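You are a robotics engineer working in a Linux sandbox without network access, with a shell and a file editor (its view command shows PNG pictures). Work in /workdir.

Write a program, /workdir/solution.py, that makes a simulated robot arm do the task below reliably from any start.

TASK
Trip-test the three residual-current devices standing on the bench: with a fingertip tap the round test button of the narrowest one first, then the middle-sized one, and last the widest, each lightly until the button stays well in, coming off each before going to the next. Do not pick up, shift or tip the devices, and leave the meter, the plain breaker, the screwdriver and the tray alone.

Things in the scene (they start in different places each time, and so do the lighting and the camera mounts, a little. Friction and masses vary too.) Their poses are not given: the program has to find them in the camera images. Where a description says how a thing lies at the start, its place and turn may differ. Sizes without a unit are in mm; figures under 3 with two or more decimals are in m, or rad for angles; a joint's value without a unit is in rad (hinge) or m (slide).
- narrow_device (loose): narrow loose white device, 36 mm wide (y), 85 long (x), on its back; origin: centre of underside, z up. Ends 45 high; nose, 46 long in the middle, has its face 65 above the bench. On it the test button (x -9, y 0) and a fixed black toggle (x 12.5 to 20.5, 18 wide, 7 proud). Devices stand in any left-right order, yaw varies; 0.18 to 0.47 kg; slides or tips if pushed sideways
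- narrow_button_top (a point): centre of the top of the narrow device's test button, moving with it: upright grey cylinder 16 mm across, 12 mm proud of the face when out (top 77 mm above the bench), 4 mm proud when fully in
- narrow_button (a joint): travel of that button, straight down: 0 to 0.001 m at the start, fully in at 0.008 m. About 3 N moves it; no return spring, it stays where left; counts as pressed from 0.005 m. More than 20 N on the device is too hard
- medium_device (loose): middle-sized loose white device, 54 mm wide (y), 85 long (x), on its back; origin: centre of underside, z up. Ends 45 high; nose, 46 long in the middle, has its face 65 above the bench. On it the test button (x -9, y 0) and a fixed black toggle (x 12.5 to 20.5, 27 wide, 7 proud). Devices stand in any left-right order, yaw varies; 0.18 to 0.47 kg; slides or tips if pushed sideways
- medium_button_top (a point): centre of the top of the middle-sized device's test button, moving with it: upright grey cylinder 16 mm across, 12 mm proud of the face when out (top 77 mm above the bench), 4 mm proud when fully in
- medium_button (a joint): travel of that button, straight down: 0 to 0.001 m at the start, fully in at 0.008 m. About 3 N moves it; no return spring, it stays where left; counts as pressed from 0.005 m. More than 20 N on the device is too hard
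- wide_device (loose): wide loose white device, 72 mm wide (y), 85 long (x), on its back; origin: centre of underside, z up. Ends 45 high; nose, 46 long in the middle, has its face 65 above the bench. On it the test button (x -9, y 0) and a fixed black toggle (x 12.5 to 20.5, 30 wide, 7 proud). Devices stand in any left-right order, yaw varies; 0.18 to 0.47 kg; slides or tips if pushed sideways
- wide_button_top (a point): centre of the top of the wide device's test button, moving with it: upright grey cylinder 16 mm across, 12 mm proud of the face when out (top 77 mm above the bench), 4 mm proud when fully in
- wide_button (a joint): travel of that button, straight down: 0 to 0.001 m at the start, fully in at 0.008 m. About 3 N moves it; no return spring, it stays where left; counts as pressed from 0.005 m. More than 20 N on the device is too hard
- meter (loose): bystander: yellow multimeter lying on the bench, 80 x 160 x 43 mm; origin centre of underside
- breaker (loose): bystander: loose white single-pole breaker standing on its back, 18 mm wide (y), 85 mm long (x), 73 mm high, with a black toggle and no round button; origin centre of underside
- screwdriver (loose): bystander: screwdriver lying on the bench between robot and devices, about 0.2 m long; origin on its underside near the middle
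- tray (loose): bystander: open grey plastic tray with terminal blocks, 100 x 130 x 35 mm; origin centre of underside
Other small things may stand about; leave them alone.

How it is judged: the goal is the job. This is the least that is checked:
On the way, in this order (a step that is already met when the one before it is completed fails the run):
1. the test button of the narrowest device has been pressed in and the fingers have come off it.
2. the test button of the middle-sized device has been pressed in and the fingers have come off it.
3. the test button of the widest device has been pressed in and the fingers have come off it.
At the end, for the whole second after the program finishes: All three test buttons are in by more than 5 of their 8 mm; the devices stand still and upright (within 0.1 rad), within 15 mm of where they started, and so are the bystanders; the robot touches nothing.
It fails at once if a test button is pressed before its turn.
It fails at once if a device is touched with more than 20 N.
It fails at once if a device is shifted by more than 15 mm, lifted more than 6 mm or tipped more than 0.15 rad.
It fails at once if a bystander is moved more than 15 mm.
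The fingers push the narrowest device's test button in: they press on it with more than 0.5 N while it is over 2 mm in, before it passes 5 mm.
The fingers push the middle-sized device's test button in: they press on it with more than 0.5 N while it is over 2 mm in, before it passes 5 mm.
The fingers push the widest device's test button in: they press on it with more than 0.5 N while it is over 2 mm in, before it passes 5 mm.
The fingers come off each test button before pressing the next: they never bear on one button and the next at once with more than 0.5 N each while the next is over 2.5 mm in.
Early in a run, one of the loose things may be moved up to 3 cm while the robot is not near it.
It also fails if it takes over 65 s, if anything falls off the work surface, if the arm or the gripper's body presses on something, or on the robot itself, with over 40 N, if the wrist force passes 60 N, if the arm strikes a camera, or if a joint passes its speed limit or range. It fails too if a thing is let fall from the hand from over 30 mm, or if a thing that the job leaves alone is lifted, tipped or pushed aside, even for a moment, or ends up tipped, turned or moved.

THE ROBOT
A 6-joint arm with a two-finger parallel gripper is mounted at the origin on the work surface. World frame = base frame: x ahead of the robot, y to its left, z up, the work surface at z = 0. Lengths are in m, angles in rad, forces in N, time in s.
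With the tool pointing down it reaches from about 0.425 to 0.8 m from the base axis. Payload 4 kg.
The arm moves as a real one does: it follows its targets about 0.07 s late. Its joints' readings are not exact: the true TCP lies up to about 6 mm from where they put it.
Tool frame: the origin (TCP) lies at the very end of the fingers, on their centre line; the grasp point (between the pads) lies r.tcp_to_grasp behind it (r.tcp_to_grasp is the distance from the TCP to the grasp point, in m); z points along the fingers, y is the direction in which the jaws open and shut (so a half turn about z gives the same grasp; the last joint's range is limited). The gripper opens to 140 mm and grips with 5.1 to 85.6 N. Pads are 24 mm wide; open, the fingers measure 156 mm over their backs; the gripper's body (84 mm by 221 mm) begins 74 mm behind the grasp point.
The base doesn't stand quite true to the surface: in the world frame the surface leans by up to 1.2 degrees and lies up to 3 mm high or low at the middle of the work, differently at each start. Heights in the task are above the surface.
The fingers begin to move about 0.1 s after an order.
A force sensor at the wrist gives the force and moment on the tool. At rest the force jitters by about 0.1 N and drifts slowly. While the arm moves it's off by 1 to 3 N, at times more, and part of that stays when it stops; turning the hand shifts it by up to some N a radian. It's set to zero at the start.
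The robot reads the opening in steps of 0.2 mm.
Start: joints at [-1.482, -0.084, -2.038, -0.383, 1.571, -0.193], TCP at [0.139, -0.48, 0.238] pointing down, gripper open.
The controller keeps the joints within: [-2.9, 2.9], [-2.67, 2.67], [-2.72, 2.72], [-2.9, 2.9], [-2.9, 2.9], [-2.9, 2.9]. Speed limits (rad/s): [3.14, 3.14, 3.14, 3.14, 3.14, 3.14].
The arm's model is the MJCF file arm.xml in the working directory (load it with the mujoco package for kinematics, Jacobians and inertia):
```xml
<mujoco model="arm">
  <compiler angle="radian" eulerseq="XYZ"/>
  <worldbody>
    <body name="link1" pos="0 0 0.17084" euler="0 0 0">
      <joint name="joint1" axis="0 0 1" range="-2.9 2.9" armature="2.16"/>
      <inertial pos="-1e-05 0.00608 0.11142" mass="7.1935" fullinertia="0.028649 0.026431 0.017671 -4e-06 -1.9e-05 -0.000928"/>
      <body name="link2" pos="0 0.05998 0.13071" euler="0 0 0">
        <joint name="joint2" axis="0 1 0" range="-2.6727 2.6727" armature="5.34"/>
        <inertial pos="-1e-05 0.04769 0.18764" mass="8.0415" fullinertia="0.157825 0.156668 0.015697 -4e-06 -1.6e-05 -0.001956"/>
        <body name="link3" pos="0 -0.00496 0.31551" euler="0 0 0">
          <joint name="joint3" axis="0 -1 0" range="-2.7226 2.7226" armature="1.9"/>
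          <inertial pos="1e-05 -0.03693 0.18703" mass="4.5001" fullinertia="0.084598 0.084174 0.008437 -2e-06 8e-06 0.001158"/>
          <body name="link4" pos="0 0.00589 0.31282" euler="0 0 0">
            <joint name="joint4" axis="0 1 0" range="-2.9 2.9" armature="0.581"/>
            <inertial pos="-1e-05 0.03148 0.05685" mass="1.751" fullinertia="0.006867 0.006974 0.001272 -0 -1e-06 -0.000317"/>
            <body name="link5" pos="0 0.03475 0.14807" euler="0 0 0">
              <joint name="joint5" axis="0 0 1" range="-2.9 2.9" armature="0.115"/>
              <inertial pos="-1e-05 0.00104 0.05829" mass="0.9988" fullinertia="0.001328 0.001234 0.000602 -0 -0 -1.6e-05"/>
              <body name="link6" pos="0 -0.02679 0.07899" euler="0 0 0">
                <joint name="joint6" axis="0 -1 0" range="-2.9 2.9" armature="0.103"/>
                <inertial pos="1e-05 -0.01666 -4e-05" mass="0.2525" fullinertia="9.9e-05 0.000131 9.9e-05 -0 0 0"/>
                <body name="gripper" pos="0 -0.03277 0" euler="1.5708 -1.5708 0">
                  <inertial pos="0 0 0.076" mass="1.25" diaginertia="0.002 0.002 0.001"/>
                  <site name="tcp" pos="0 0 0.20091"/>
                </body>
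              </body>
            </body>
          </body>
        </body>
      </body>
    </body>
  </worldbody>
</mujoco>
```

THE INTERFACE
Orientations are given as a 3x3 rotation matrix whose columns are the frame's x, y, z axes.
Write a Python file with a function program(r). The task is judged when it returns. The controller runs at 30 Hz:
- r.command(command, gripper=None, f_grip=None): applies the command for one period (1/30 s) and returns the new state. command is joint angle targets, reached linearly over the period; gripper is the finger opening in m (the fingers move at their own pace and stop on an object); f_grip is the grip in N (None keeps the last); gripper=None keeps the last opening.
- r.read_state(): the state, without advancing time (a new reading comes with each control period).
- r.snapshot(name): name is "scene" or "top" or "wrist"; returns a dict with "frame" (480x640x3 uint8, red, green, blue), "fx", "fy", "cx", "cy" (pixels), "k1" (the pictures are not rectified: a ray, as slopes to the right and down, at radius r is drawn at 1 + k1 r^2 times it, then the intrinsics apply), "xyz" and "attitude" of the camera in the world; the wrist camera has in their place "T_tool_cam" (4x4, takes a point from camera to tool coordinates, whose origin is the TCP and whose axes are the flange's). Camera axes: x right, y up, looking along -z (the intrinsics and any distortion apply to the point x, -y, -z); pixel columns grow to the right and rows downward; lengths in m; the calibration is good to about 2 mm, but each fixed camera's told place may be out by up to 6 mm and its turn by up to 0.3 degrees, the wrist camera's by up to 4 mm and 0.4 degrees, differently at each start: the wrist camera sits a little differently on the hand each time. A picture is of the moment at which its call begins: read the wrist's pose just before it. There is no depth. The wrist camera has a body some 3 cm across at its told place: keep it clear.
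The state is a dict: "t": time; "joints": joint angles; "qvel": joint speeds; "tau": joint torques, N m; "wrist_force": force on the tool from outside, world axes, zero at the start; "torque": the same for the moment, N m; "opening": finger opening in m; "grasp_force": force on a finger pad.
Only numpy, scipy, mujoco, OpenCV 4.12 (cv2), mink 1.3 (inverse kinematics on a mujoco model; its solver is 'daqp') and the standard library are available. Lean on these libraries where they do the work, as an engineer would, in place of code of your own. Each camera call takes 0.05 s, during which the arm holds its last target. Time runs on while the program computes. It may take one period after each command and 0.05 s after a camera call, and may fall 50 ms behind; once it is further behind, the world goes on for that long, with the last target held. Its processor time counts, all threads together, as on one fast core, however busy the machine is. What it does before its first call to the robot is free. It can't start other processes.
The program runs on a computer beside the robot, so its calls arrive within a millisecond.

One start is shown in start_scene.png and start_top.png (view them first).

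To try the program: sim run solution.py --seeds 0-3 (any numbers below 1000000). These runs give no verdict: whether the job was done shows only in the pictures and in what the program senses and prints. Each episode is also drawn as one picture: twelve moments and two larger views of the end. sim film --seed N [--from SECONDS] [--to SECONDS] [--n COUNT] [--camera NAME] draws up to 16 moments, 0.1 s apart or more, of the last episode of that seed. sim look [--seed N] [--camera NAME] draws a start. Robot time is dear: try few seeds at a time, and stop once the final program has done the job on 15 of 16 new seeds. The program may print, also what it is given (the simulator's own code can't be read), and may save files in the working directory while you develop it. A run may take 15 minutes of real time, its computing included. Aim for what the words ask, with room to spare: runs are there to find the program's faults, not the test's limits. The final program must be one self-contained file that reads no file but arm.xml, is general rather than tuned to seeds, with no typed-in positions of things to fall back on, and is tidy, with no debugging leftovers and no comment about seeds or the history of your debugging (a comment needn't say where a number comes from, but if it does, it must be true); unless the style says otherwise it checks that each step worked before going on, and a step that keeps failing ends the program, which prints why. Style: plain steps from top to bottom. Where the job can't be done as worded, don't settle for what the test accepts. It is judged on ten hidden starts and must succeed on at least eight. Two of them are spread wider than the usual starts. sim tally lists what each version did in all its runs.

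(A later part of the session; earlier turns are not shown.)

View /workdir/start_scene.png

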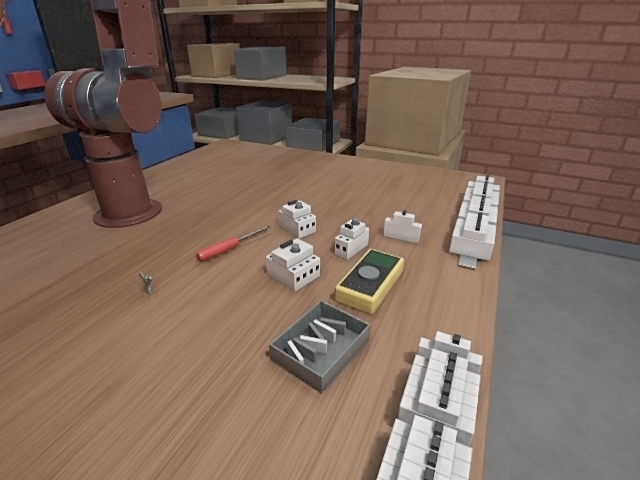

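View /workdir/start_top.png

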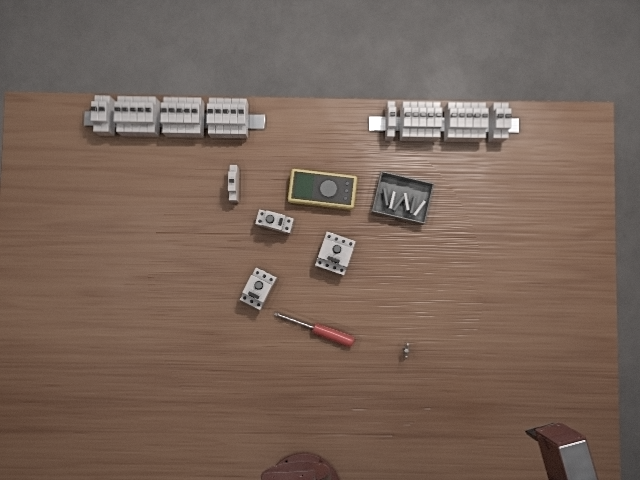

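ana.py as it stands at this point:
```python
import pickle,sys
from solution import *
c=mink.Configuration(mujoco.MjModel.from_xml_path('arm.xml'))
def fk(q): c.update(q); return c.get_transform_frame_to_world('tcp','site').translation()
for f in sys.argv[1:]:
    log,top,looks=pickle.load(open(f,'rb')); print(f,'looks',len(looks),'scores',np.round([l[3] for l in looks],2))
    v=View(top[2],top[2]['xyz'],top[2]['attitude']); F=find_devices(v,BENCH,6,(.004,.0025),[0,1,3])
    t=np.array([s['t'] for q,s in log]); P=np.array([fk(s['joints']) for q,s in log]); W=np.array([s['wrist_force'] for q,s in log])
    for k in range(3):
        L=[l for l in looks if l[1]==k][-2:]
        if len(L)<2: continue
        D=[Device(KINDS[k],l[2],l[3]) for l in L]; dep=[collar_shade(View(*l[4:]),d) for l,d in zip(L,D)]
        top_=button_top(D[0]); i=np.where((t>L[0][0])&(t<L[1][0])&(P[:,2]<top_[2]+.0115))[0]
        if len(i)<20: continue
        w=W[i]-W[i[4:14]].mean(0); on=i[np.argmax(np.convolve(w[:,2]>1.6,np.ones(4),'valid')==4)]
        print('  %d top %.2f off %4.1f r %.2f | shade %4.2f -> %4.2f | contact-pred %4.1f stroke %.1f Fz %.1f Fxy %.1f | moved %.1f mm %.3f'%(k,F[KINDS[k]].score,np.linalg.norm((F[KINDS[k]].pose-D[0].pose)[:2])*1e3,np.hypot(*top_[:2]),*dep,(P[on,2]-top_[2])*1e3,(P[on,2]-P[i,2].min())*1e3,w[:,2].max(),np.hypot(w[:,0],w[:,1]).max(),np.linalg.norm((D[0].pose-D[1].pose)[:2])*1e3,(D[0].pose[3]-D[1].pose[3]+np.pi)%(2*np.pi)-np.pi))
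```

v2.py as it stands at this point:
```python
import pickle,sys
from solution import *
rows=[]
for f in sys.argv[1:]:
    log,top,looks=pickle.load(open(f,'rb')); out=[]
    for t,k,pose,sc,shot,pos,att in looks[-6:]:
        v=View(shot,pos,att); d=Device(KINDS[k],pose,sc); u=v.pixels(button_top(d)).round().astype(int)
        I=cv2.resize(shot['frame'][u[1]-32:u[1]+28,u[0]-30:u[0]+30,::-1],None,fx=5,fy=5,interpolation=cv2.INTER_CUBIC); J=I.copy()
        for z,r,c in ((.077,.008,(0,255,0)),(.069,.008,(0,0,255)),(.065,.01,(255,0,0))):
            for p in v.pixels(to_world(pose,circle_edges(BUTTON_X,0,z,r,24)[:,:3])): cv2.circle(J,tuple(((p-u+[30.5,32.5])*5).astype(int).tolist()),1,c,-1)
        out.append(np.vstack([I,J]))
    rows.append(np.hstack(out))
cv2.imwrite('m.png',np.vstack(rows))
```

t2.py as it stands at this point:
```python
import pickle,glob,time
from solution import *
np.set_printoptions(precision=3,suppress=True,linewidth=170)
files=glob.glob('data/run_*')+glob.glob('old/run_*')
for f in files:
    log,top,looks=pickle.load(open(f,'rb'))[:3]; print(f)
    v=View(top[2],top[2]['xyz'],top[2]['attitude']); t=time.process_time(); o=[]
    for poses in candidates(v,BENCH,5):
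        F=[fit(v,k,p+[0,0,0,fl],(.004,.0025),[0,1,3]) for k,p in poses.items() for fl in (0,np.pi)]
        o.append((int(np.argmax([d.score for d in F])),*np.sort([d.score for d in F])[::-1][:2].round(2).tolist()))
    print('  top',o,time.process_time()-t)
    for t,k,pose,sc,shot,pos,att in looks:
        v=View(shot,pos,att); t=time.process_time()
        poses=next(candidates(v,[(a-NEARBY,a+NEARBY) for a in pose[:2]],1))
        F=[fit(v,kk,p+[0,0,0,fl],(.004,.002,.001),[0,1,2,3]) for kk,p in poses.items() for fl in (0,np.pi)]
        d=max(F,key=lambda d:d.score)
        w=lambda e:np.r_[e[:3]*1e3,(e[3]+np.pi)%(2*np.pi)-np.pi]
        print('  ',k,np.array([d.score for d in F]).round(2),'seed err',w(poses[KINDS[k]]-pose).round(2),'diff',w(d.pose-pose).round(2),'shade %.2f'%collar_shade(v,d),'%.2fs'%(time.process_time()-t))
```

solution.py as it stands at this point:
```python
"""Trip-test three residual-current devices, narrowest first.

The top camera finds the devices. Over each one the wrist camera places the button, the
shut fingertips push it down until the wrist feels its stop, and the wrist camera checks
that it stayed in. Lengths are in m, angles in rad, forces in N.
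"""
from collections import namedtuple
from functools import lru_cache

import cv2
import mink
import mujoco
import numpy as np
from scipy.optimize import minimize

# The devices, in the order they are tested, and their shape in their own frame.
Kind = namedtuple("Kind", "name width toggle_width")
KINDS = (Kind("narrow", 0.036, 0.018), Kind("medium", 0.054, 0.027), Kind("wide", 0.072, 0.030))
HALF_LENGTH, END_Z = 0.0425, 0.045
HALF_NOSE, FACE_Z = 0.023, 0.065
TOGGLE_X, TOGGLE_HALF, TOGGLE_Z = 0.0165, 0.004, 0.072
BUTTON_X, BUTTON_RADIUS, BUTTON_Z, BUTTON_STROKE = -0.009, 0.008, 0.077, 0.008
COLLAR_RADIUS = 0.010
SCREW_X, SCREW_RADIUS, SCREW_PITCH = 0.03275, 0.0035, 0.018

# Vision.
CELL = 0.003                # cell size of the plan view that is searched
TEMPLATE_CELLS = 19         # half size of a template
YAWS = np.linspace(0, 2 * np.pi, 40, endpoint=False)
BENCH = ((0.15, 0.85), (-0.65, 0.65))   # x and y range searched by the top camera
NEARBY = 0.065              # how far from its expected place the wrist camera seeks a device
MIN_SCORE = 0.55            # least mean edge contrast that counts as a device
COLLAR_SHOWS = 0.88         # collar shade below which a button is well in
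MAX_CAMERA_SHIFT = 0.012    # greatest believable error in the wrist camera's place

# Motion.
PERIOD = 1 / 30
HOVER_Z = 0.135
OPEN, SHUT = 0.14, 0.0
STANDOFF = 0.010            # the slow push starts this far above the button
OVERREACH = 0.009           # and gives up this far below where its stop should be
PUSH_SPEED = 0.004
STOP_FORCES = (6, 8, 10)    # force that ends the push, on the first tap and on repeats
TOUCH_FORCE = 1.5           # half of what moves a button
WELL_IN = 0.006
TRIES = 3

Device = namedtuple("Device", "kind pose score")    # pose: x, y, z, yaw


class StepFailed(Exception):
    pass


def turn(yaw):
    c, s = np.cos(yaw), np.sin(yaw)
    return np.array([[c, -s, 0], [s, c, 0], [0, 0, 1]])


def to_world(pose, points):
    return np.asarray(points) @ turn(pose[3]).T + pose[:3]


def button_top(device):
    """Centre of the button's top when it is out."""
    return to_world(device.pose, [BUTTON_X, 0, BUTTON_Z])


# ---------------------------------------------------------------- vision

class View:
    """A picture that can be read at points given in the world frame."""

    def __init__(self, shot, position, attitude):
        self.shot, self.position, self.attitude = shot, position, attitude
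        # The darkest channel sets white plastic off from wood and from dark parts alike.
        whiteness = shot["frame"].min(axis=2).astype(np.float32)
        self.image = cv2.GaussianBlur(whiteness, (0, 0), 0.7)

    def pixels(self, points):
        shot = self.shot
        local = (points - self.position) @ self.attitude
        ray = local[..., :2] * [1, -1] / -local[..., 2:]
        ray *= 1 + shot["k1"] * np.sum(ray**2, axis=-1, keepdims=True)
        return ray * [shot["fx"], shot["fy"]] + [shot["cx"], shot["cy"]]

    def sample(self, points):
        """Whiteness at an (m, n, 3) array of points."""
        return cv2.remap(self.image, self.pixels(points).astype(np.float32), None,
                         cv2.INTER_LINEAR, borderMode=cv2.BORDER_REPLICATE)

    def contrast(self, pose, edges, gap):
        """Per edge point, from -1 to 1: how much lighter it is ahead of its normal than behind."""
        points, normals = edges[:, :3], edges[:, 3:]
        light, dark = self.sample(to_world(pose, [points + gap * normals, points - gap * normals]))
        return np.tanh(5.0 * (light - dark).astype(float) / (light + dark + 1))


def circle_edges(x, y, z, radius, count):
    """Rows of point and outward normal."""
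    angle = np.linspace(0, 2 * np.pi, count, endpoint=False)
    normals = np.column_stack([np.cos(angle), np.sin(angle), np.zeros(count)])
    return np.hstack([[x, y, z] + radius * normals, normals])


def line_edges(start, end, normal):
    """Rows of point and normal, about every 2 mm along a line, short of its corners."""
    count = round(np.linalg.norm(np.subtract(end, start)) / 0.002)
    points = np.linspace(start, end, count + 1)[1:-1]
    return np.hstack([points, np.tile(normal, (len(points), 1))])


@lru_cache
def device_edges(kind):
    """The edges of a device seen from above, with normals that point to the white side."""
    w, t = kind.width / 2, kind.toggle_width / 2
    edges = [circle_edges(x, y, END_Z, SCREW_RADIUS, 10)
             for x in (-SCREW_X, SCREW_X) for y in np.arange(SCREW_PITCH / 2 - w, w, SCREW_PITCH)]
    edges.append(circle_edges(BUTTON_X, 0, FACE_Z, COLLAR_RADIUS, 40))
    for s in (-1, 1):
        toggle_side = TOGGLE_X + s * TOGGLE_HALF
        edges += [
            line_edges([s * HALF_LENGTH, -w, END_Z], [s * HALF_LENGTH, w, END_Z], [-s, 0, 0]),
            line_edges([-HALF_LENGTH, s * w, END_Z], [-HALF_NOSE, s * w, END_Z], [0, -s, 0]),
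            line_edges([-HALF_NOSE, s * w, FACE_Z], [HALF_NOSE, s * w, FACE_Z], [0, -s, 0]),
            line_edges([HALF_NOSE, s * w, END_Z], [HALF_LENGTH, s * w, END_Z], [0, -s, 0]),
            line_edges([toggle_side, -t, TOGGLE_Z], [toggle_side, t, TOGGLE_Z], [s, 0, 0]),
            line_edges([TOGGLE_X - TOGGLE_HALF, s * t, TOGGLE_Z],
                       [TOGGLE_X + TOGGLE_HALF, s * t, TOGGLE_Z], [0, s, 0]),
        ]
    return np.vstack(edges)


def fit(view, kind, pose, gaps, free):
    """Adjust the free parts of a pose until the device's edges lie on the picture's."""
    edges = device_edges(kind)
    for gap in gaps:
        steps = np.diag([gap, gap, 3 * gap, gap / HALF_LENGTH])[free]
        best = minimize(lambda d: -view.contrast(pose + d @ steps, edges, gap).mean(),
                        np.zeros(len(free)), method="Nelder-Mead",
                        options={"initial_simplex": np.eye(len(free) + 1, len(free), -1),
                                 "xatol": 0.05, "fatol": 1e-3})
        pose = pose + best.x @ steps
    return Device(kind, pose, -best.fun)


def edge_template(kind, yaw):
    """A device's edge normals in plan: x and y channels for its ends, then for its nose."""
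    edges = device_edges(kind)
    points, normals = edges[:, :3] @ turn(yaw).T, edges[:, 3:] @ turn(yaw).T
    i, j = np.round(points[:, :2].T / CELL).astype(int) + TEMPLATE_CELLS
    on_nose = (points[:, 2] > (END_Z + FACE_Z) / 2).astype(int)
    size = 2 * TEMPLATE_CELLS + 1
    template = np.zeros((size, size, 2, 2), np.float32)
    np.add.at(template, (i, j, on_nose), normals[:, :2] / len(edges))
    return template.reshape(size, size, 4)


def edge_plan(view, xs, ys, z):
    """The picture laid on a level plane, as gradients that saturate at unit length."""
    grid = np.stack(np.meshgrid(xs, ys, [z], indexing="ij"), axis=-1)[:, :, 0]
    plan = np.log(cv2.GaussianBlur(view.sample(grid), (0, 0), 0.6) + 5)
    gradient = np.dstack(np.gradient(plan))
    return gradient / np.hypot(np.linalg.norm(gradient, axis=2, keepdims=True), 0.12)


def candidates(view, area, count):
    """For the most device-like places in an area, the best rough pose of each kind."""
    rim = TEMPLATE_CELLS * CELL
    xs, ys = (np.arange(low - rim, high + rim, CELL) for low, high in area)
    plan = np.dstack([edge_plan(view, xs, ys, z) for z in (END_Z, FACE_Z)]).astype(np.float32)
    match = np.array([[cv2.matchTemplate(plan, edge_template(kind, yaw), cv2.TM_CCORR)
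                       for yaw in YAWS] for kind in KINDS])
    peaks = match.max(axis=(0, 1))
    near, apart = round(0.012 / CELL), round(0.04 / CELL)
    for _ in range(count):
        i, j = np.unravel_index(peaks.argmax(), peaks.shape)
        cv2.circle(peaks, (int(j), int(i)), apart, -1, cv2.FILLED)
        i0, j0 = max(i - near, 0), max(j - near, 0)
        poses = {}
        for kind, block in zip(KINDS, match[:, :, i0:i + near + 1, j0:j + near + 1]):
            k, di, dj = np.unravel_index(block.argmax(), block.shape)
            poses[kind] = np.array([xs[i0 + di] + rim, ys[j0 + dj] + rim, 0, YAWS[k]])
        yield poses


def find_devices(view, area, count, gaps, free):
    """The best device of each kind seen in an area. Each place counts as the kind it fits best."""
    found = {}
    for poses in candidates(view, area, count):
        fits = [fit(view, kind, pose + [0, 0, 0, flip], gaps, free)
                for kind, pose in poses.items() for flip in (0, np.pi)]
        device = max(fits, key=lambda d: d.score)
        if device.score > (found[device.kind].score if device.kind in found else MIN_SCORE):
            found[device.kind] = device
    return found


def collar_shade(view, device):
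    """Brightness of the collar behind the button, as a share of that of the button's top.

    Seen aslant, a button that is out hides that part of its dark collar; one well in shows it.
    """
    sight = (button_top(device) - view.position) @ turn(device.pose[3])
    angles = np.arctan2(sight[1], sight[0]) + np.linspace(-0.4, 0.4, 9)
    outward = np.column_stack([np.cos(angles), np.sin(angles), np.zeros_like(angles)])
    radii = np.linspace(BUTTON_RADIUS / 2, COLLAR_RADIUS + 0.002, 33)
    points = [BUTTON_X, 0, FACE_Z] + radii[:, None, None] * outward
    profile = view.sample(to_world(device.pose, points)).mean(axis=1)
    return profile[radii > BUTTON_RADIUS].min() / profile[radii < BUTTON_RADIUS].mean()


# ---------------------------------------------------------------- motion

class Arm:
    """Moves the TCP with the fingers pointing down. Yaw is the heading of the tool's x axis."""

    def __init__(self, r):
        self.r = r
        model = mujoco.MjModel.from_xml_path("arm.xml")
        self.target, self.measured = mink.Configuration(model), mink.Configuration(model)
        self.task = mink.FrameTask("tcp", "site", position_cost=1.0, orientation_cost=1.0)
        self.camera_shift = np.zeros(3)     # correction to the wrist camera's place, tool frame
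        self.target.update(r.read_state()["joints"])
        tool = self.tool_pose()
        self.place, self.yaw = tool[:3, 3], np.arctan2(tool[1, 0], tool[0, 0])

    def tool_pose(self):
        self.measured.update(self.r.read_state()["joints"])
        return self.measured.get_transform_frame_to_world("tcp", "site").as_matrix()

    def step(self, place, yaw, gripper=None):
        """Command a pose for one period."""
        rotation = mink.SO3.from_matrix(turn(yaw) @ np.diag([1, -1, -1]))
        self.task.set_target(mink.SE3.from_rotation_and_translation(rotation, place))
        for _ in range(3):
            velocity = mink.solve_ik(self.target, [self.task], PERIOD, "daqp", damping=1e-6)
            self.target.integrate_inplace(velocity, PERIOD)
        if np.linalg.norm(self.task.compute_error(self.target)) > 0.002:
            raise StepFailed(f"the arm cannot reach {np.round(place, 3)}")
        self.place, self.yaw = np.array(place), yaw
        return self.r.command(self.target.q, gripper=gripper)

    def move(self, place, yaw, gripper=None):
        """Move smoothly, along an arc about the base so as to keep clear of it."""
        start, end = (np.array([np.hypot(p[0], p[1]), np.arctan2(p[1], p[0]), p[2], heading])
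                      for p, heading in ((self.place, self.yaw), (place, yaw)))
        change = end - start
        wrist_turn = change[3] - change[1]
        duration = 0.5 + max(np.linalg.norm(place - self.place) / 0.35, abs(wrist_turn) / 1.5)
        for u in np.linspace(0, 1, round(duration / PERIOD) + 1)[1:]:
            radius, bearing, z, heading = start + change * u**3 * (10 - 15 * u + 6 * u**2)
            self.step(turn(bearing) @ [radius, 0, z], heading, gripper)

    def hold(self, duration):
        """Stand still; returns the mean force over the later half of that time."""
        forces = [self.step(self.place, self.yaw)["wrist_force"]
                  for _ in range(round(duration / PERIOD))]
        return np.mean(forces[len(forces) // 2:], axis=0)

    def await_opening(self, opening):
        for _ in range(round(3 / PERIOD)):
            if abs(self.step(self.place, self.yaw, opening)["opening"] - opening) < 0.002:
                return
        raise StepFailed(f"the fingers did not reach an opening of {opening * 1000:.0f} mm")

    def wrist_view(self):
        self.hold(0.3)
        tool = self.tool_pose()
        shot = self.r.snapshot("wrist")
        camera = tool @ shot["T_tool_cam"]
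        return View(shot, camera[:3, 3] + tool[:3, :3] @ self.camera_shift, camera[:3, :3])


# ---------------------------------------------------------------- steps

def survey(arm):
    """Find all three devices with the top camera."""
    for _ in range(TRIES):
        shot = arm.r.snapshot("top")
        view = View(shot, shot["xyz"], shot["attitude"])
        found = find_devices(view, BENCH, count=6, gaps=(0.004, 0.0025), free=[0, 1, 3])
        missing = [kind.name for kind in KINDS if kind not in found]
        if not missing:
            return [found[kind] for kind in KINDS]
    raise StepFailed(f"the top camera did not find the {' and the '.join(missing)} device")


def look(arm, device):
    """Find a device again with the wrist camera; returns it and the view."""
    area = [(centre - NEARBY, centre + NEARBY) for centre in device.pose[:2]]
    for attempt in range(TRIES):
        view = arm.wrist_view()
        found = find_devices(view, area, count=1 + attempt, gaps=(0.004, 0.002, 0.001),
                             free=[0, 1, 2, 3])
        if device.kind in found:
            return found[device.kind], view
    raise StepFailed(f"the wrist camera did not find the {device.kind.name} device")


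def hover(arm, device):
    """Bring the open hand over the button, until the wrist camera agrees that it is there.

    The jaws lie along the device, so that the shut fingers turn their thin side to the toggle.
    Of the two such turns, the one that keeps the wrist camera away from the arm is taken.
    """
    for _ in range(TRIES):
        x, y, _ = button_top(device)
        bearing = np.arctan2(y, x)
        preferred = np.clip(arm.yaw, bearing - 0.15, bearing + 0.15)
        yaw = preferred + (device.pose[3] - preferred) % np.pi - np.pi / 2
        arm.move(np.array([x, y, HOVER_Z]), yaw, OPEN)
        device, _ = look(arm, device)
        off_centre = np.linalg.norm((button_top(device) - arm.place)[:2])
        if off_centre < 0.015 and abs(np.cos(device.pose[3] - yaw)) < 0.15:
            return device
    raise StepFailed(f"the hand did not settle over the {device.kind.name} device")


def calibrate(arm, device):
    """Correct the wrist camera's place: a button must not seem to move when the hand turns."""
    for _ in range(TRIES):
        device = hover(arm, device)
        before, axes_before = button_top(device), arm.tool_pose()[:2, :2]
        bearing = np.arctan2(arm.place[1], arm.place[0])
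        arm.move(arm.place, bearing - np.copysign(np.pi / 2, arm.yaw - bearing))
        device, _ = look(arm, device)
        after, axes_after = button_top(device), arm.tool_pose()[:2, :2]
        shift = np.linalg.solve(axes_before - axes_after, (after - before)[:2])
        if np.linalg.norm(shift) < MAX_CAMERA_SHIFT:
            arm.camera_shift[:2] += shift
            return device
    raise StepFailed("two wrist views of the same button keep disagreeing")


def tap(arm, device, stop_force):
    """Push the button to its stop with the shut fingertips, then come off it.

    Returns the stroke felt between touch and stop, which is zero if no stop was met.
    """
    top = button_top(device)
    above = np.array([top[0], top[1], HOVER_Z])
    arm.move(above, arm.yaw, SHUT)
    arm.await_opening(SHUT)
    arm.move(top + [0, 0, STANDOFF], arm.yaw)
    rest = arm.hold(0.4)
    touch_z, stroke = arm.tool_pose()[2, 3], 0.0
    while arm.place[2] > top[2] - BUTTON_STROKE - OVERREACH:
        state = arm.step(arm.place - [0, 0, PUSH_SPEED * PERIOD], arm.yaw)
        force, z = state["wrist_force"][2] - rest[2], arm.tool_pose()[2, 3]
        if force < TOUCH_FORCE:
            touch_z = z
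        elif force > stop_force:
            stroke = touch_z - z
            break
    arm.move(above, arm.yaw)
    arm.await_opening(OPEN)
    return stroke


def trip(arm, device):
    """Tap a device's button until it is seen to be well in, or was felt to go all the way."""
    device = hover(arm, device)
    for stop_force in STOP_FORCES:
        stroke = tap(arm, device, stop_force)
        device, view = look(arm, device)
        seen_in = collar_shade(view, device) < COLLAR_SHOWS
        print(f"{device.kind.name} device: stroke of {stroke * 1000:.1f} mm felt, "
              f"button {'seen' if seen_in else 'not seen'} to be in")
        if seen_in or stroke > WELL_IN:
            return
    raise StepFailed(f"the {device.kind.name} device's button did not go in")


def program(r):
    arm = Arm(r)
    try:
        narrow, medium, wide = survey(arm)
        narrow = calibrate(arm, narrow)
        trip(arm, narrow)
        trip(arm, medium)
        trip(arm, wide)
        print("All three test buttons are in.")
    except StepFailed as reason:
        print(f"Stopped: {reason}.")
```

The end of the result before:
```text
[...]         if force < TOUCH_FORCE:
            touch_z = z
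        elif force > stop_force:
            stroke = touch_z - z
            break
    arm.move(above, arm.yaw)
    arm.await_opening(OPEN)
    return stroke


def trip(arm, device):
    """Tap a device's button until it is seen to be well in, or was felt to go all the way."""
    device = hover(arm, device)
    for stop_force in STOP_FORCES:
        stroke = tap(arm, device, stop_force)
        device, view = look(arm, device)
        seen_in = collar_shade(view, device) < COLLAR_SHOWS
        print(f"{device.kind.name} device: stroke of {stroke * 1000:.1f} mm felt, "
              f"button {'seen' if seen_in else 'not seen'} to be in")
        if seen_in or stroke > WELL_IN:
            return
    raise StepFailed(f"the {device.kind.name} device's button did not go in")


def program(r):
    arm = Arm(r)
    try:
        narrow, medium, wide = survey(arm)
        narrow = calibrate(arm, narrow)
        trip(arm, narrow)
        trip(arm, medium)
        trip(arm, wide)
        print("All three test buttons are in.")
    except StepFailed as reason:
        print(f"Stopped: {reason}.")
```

```bash
cd /workdir; python3 - <<'E'
s=open('solution.py').read()
s=s.replace("COLLAR_SHOWS = 0.88","COLLAR_SHOWS = 0.85")
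s=s.replace("# The devices, in the order they are tested, and their shape in their own frame.","# The devices, in the order they are tested, and their shape in their own frame.\n# The collar round the button and the terminal screws were measured in wrist pictures.")
open('solution.py','w').write(s)
E
sim run solution.py --seeds 100-107
```

```text
seed 100: ran (44.22 s, 4.8 s of it while the program computed)
  peaks (forces smoothed over 0.04 s; joint_speed as a share of its limit): {'wrist_N': 10.23, 'joint_speed': 0.71}
  printed:
    narrow device: stroke of 7.6 mm felt, button seen to be in
    medium device: stroke of 7.5 mm felt, button seen to be in
    wide device: stroke of 7.6 mm felt, button not seen to be in
    All three test buttons are in.
seed 101: ran (44.24 s, 4.86 s of it while the program computed)
  peaks (forces smoothed over 0.04 s; joint_speed as a share of its limit): {'wrist_N': 8.96, 'joint_speed': 0.71}
  printed:
    narrow device: stroke of 8.1 mm felt, button seen to be in
    medium device: stroke of 7.3 mm felt, button seen to be in
    wide device: stroke of 7.6 mm felt, button seen to be in
    All three test buttons are in.
seed 102: ran (42.24 s, 4.83 s of it while the program computed)
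  peaks (forces smoothed over 0.04 s; joint_speed as a share of its limit): {'wrist_N': 10.01, 'joint_speed': 0.71}
  printed:
    narrow device: stroke of 7.6 mm felt, button seen to be in
    medium device: stroke of 7.2 mm felt, button seen to be in
    wide device: stroke of 7.2 mm felt, button seen to be in
    All three test buttons are in.
seed 103: ran (41.08 s, 4.83 s of it while the program computed)
  peaks (forces smoothed over 0.04 s; joint_speed as a share of its limit): {'wrist_N': 8.46, 'joint_speed': 0.63}
  printed:
    narrow device: stroke of 7.2 mm felt, button seen to be in
    medium device: stroke of 7.8 mm felt, button seen to be in
    wide device: stroke of 8.0 mm felt, button seen to be in
    All three test buttons are in.
seed 104: ran (43.12 s, 4.73 s of it while the program computed)
  peaks (forces smoothed over 0.04 s; joint_speed as a share of its limit): {'wrist_N': 9.07, 'joint_speed': 0.69}
  printed:
    narrow device: stroke of 7.9 mm felt, button seen to be in
    medium device: stroke of 7.7 mm felt, button seen to be in
    wide device: stroke of 7.8 mm felt, button seen to be in
    All three test buttons are in.
seed 105: ran (43.09 s, 4.71 s of it while the program computed)
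  peaks (forces smoothed over 0.04 s; joint_speed as a share of its limit): {'wrist_N': 9.2, 'joint_speed': 0.69}
  printed:
    narrow device: stroke of 7.8 mm felt, button seen to be in
    medium device: stroke of 7.8 mm felt, button seen to be in
    wide device: stroke of 7.6 mm felt, button seen to be in
    All three test buttons are in.
seed 106: ran (44.87 s, 4.62 s of it while the program computed)
  peaks (forces smoothed over 0.04 s; joint_speed as a share of its limit): {'wrist_N': 7.82, 'joint_speed': 0.69}
  printed:
    narrow device: stroke of 8.0 mm felt, button not seen to be in
    medium device: stroke of 7.8 mm felt, button not seen to be in
    wide device: stroke of 8.1 mm felt, button not seen to be in
    All three test buttons are in.
seed 107: ran (41.62 s, 4.67 s of it while the program computed)
  peaks (forces smoothed over 0.04 s; joint_speed as a share of its limit): {'wrist_N': 9.92, 'joint_speed': 0.67}
  printed:
    narrow device: stroke of 7.9 mm felt, button seen to be in
    medium device: stroke of 7.4 mm felt, button seen to be in
    wide device: stroke of 7.2 mm felt, button seen to be in
    All three test buttons are in.
seed 100 drawn, picture: /workdir/pics/film_17_100.png
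seed 101 drawn, picture: /workdir/pics/film_17_101.png
seed 102 drawn, picture: /workdir/pics/film_17_102.png
seed 103 drawn, picture: /workdir/pics/film_17_103.png
seed 104 drawn, picture: /workdir/pics/film_17_104.png
seed 105 drawn, picture: /workdir/pics/film_17_105.png
seed 106 drawn, picture: /workdir/pics/film_17_106.png
seed 107 drawn, picture: /workdir/pics/film_17_107.png
8 run
```

View /workdir/pics/film_17_106.png

```bash
cd /workdir; python3 -c "
import cv2,numpy as np
I=[cv2.resize(cv2.imread(f'pics/film_17_{s}.png')[860:970,230:370],None,fx=3.4,fy=3.4,interpolation=cv2.INTER_CUBIC) for s in range(100,108)]
cv2.imwrite('m.png',np.vstack([np.hstack(I[:4]),np.hstack(I[4:])]))"
```

View /workdir/m.png

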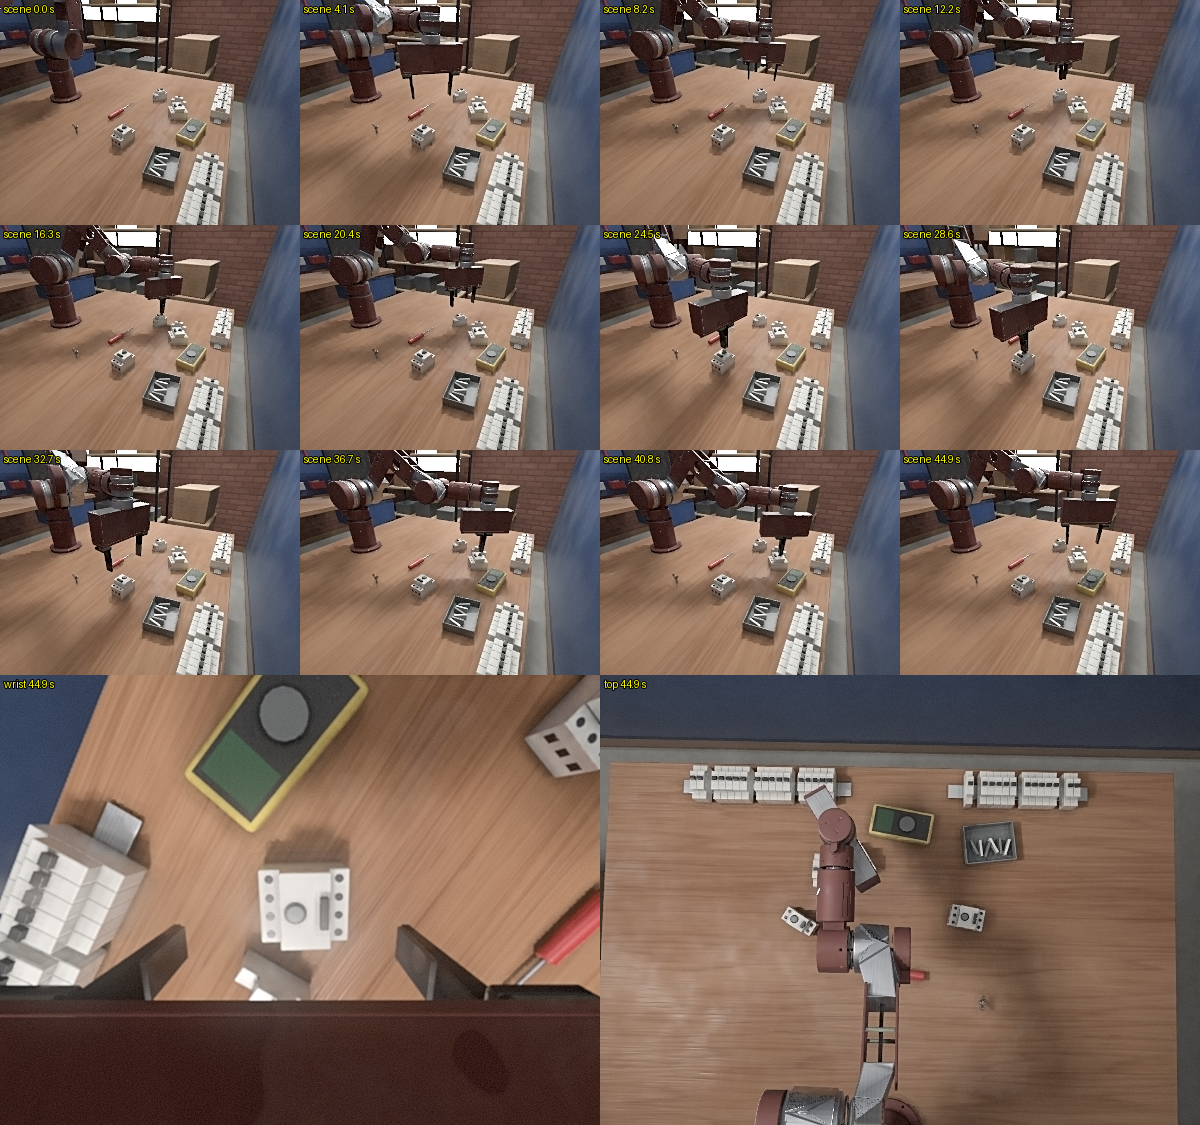

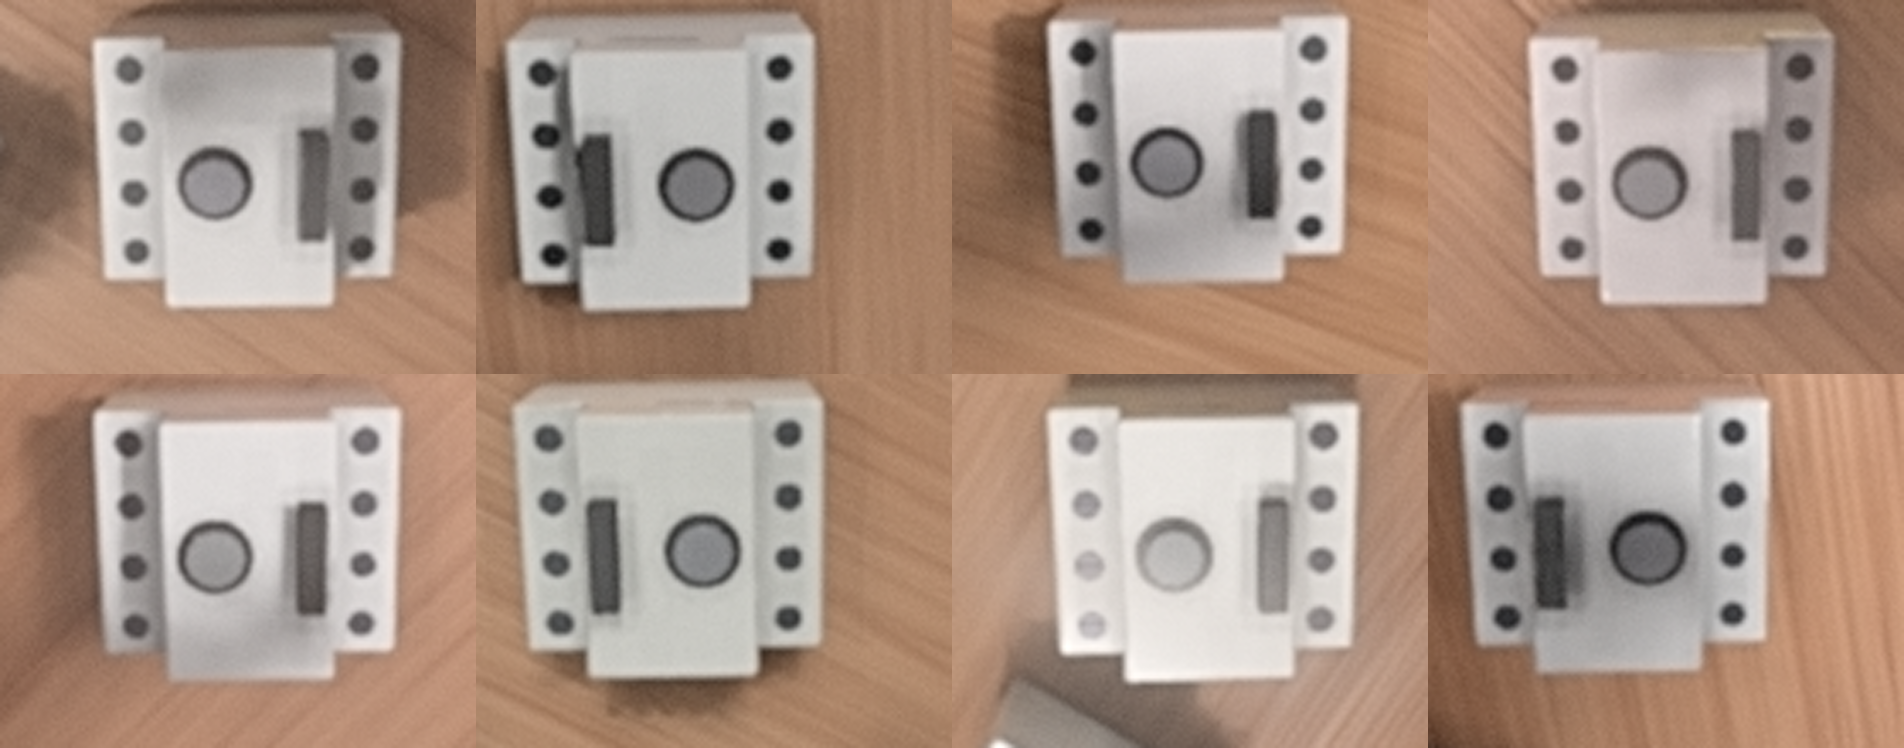

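```bash
cd /workdir; mv data/run_* old/; cat solution.py wrap.txt > dev.py; sim run dev.py --seeds 106; python3 ana.py data/run_*; python3 v2.py data/run_*; python3 t2.py | head -10 | cut -c1-150
```

View /workdir/m.png

```text
seed 106: ran (44.38 s, 4.33 s of it while the program computed)
  peaks (forces smoothed over 0.04 s; joint_speed as a share of its limit): {'wrist_N': 7.33, 'joint_speed': 0.69}
  printed:
    narrow device: stroke of 8.0 mm felt, button not seen to be in
    medium device: stroke of 7.9 mm felt, button not seen to be in
    wide device: stroke of 8.2 mm felt, button not seen to be in
    All three test buttons are in.
    log 0.49468
seed 106 drawn, picture: /workdir/pics/film_18_106.png
1 run
data/run_0.49468.pkl looks 8 scores [0.64 0.71 0.68 0.7  0.72 0.75 0.65 0.71]
  0 top 0.85 off  9.6 r 0.59 | shade 0.99 -> 0.86 | contact-pred -2.0 stroke 8.0 Fz 7.5 Fxy 2.4 | moved 1.0 mm -0.002
  1 top 0.91 off  7.3 r 0.59 | shade 1.03 -> 0.87 | contact-pred -2.5 stroke 7.8 Fz 7.7 Fxy 3.9 | moved 0.2 mm 0.000
  2 top 0.92 off  9.4 r 0.71 | shade 1.02 -> 0.92 | contact-pred -1.6 stroke 8.1 Fz 7.8 Fxy 2.5 | moved 1.5 mm -0.008
data/run_0.49468.pkl
  top [(2, 0.91, 0.69), (4, 0.92, 0.69), (0, 0.85, 0.67), (0, 0.34, 0.28), (0, 0.33, 0.31)] 2.8717771790000004
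   0 [0.64 0.51 0.26 0.18 0.26 0.13] seed err [-2.    1.   -6.58  0.05] diff [ 0.05 -0.04  0.26  0.  ] shade 0.99 0.38s
   0 [0.71 0.57 0.28 0.17 0.32 0.23] seed err [ 1.   -2.   -6.3   0.07] diff [-0.06  0.02  0.26  0.  ] shade 0.98 0.37s
   0 [0.68 0.53 0.28 0.17 0.3  0.19] seed err [-2.    1.   -6.73  0.05] diff [ 0.21 -0.1   0.58 -0.  ] shade 0.99 0.37s
   0 [0.7  0.53 0.31 0.16 0.31 0.13] seed err [-2.    1.   -7.48  0.05] diff [-0.19  0.1  -0.7  -0.  ] shade 0.86 0.36s
   1 [0.45 0.39 0.72 0.55 0.41 0.37] seed err [ 1.    1.   -2.27  0.  ] diff [ 0.1  -0.02  0.31  0.  ] shade 1.03 0.34s
   1 [0.45 0.38 0.75 0.56 0.41 0.37] seed err [-2.    1.   -2.84  0.  ] diff [-0.04 -0.03 -0.14  0.  ] shade 0.87 0.35s
   2 [0.44 0.39 0.49 0.39 0.65 0.54] seed err [-2.    1.   -6.73  0.05] diff [-0.06  0.05 -0.26  0.  ] shade 1.02 0.33s
   2 [0.38 0.22 0.51 0.41 0.71 0.56] seed err [-2.    1.   -6.52  0.04] diff [-0.01  0.04 -0.17  0.  ] shade 0.92 0.34s
```

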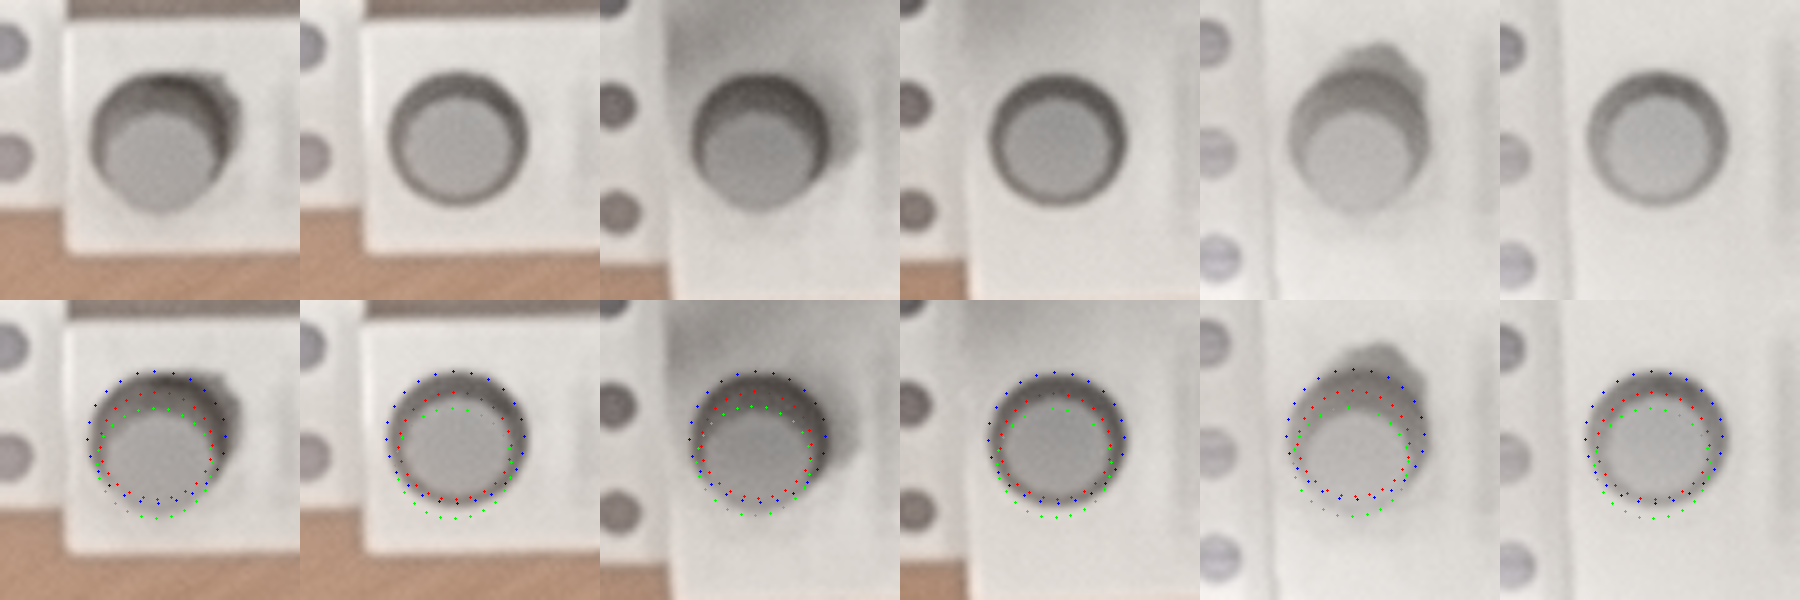

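```bash
cd /workdir; sim run solution.py --seeds 5000-5007; sim tally; python3 -c "
import cv2,numpy as np,glob
F=[sorted(glob.glob(f'pics/film_*_{s}.png'))[-1] for s in list(range(100,108))+list(range(5000,5008))]
I=[]
for f in F:
    a=cv2.imread(f); I.append(np.hstack([a[60:225,60:280],a[510:675,960:1180]]))
cv2.imwrite('m.png',np.vstack([np.hstack(I[i:i+4]) for i in range(0,16,4)]))
I=[cv2.resize(cv2.imread(f)[860:970,230:370],None,fx=3.4,fy=3.4,interpolation=cv2.INTER_CUBIC) for f in F[8:]]
cv2.imwrite('m1.png',np.vstack([np.hstack(I[:4]),np.hstack(I[4:])]))"
```

View /workdir/m.png

View /workdir/m1.png

```text
seed 5000: ran (40.41 s, 4.96 s of it while the program computed)
  peaks (forces smoothed over 0.04 s; joint_speed as a share of its limit): {'wrist_N': 9.39, 'joint_speed': 0.62}
  printed:
    narrow device: stroke of 7.1 mm felt, button seen to be in
    medium device: stroke of 7.4 mm felt, button seen to be in
    wide device: stroke of 7.3 mm felt, button seen to be in
    All three test buttons are in.
seed 5001: ran (40.26 s, 4.71 s of it while the program computed)
  peaks (forces smoothed over 0.04 s; joint_speed as a share of its limit): {'wrist_N': 10.19, 'joint_speed': 0.62}
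  printed:
    narrow device: stroke of 7.3 mm felt, button seen to be in
    medium device: stroke of 7.7 mm felt, button seen to be in
    wide device: stroke of 7.7 mm felt, button seen to be in
    All three test buttons are in.
seed 5002: ran (41.88 s, 4.89 s of it while the program computed)
  peaks (forces smoothed over 0.04 s; joint_speed as a share of its limit): {'wrist_N': 10.38, 'joint_speed': 0.64}
  printed:
    narrow device: stroke of 8.0 mm felt, button seen to be in
    medium device: stroke of 7.4 mm felt, button seen to be in
    wide device: stroke of 7.3 mm felt, button seen to be in
    All three test buttons are in.
seed 5003: ran (43.26 s, 4.94 s of it while the program computed)
  peaks (forces smoothed over 0.04 s; joint_speed as a share of its limit): {'wrist_N': 9.73, 'joint_speed': 0.68}
  printed:
    narrow device: stroke of 7.8 mm felt, button seen to be in
    medium device: stroke of 7.5 mm felt, button seen to be in
    wide device: stroke of 7.7 mm felt, button seen to be in
    All three test buttons are in.
seed 5004: ran (43.44 s, 4.76 s of it while the program computed)
  peaks (forces smoothed over 0.04 s; joint_speed as a share of its limit): {'wrist_N': 9.29, 'joint_speed': 0.66}
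  printed:
    narrow device: stroke of 7.9 mm felt, button seen to be in
    medium device: stroke of 7.4 mm felt, button seen to be in
    wide device: stroke of 8.0 mm felt, button seen to be in
    All three test buttons are in.
seed 5005: ran (43.57 s, 4.52 s of it while the program computed)
  peaks (forces smoothed over 0.04 s; joint_speed as a share of its limit): {'wrist_N': 10.64, 'joint_speed': 0.65}
  printed:
    narrow device: stroke of 7.5 mm felt, button seen to be in
    medium device: stroke of 8.0 mm felt, button seen to be in
    wide device: stroke of 7.5 mm felt, button seen to be in
    All three test buttons are in.
seed 5006: ran (43.12 s, 4.8 s of it while the program computed)
  peaks (forces smoothed over 0.04 s; joint_speed as a share of its limit): {'wrist_N': 8.38, 'joint_speed': 0.68}
  printed:
    narrow device: stroke of 8.1 mm felt, button seen to be in
    medium device: stroke of 8.0 mm felt, button seen to be in
    wide device: stroke of 8.1 mm felt, button seen to be in
    All three test buttons are in.
seed 5007: ran (43.16 s, 4.71 s of it while the program computed)
  peaks (forces smoothed over 0.04 s; joint_speed as a share of its limit): {'wrist_N': 11.34, 'joint_speed': 0.71}
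  printed:
    narrow device: stroke of 8.0 mm felt, button not seen to be in
    medium device: stroke of 7.7 mm felt, button not seen to be in
    wide device: stroke of 8.2 mm felt, button not seen to be in
    All three test buttons are in.
seed 5000 drawn, picture: /workdir/pics/film_26_5000.png
seed 5001 drawn, picture: /workdir/pics/film_26_5001.png
seed 5002 drawn, picture: /workdir/pics/film_26_5002.png
seed 5003 drawn, picture: /workdir/pics/film_26_5003.png
seed 5004 drawn, picture: /workdir/pics/film_26_5004.png
seed 5005 drawn, picture: /workdir/pics/film_26_5005.png
seed 5006 drawn, picture: /workdir/pics/film_26_5006.png
seed 5007 drawn, picture: /workdir/pics/film_26_5007.png
8 run
version 1, probe0.py: 1 runs, on seeds 0; peak wrist force 0 N, highest fall 0 mm, largest shift of a thing to be left alone 0 mm
version 2, probe1.py: 2 runs, on seeds 1-2; peak wrist force 3 N, highest fall 0 mm, largest shift of a thing to be left alone 0 mm
version 3, dev.py: 1 runs, on seeds 1; peak wrist force 10 N, highest fall 0 mm, largest shift of a thing to be left alone 1 mm
version 4, dev.py: 4 runs, on seeds 2-5; peak wrist force 10 N, highest fall 0 mm, largest shift of a thing to be left alone 1 mm
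version 5, shift.py: 1 runs, on seeds 2; peak wrist force 10 N, highest fall 0 mm, largest shift of a thing to be left alone 1 mm
version 6, solution.py as it stands: 16 runs, on seeds 100-107,5000-5007; peak wrist force 11 N, highest fall 0 mm, largest shift of a thing to be left alone 2 mm
version 7, dev.py: 1 runs, on seeds 106; peak wrist force 7 N, highest fall 0 mm, largest shift of a thing to be left alone 2 mm
```

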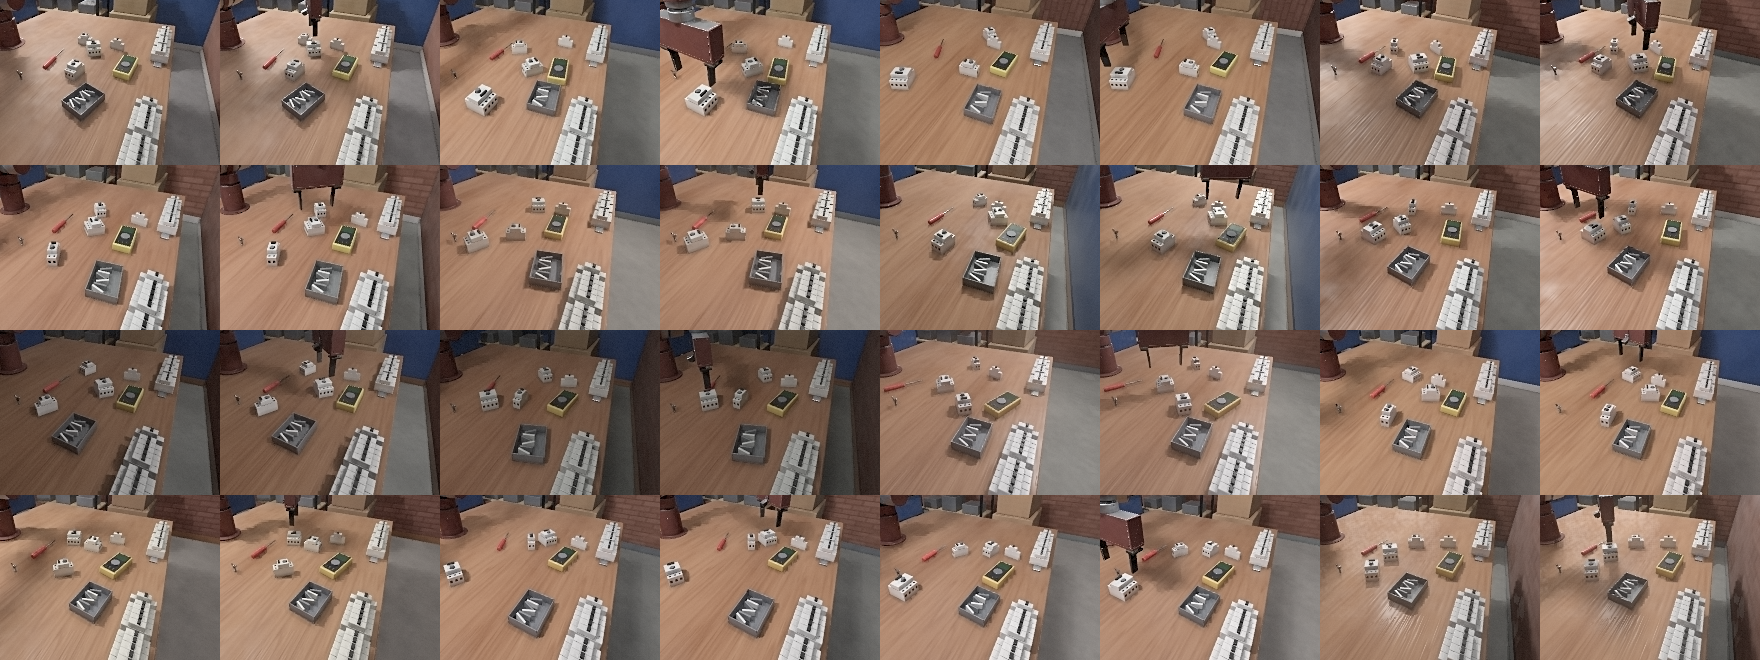

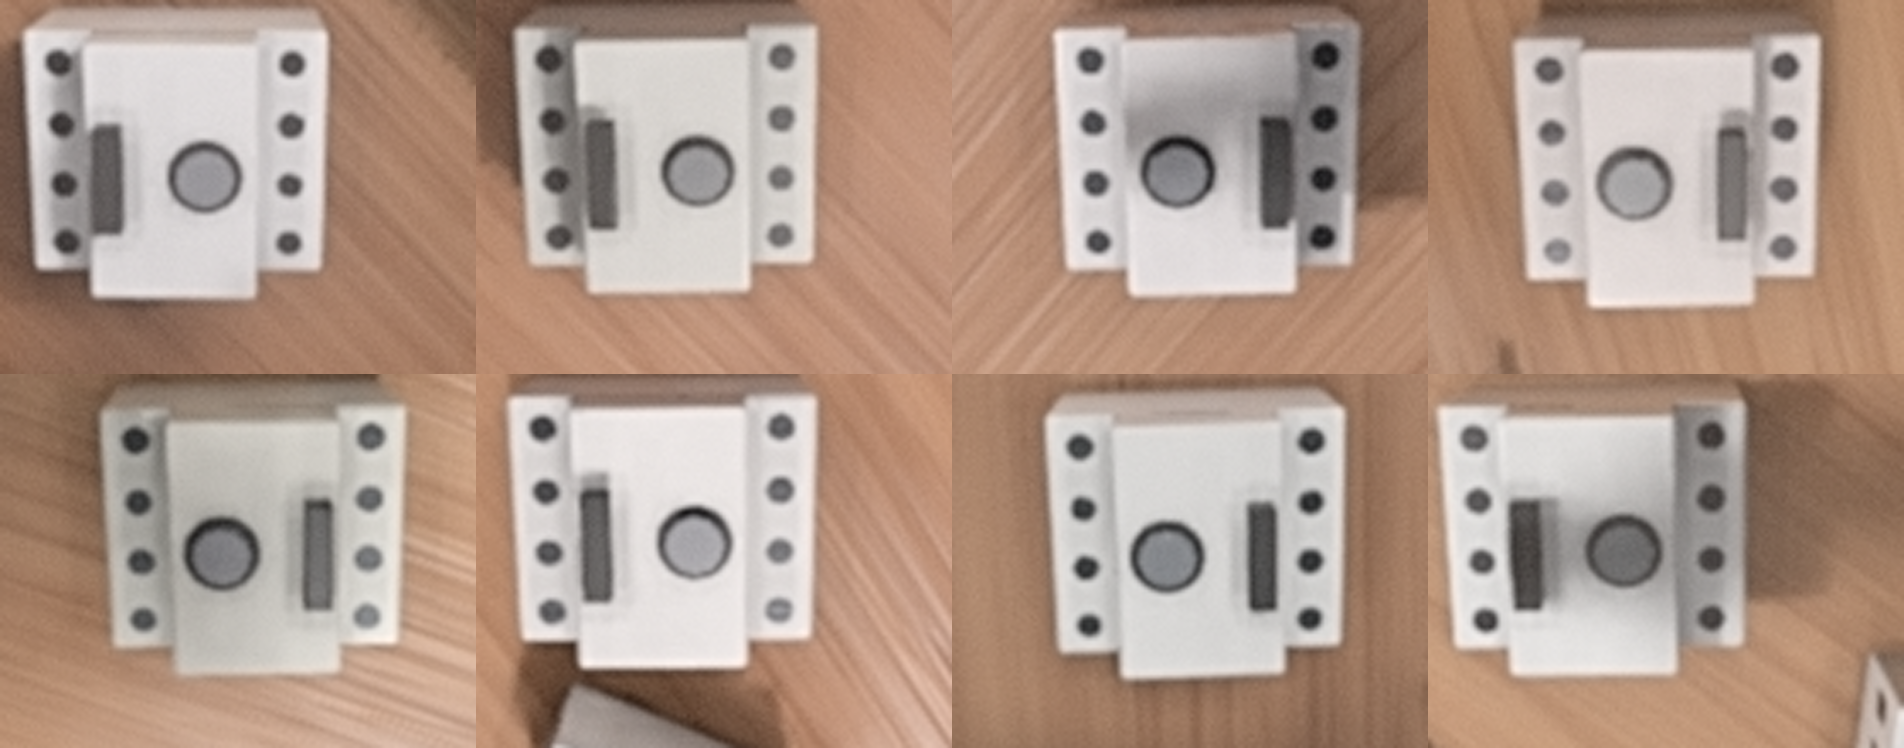

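```bash
cd /workdir; rm -rf data old __pycache__ probe0.py probe1.py base.py dev.py shift.py wrap.txt k.py v.py v2.py t1.py t2.py ana.py plot.py m.png m0.png m1.png; ls
```

```text
arm.xml
pics
solution.py
start_scene.png
start_top.png
```

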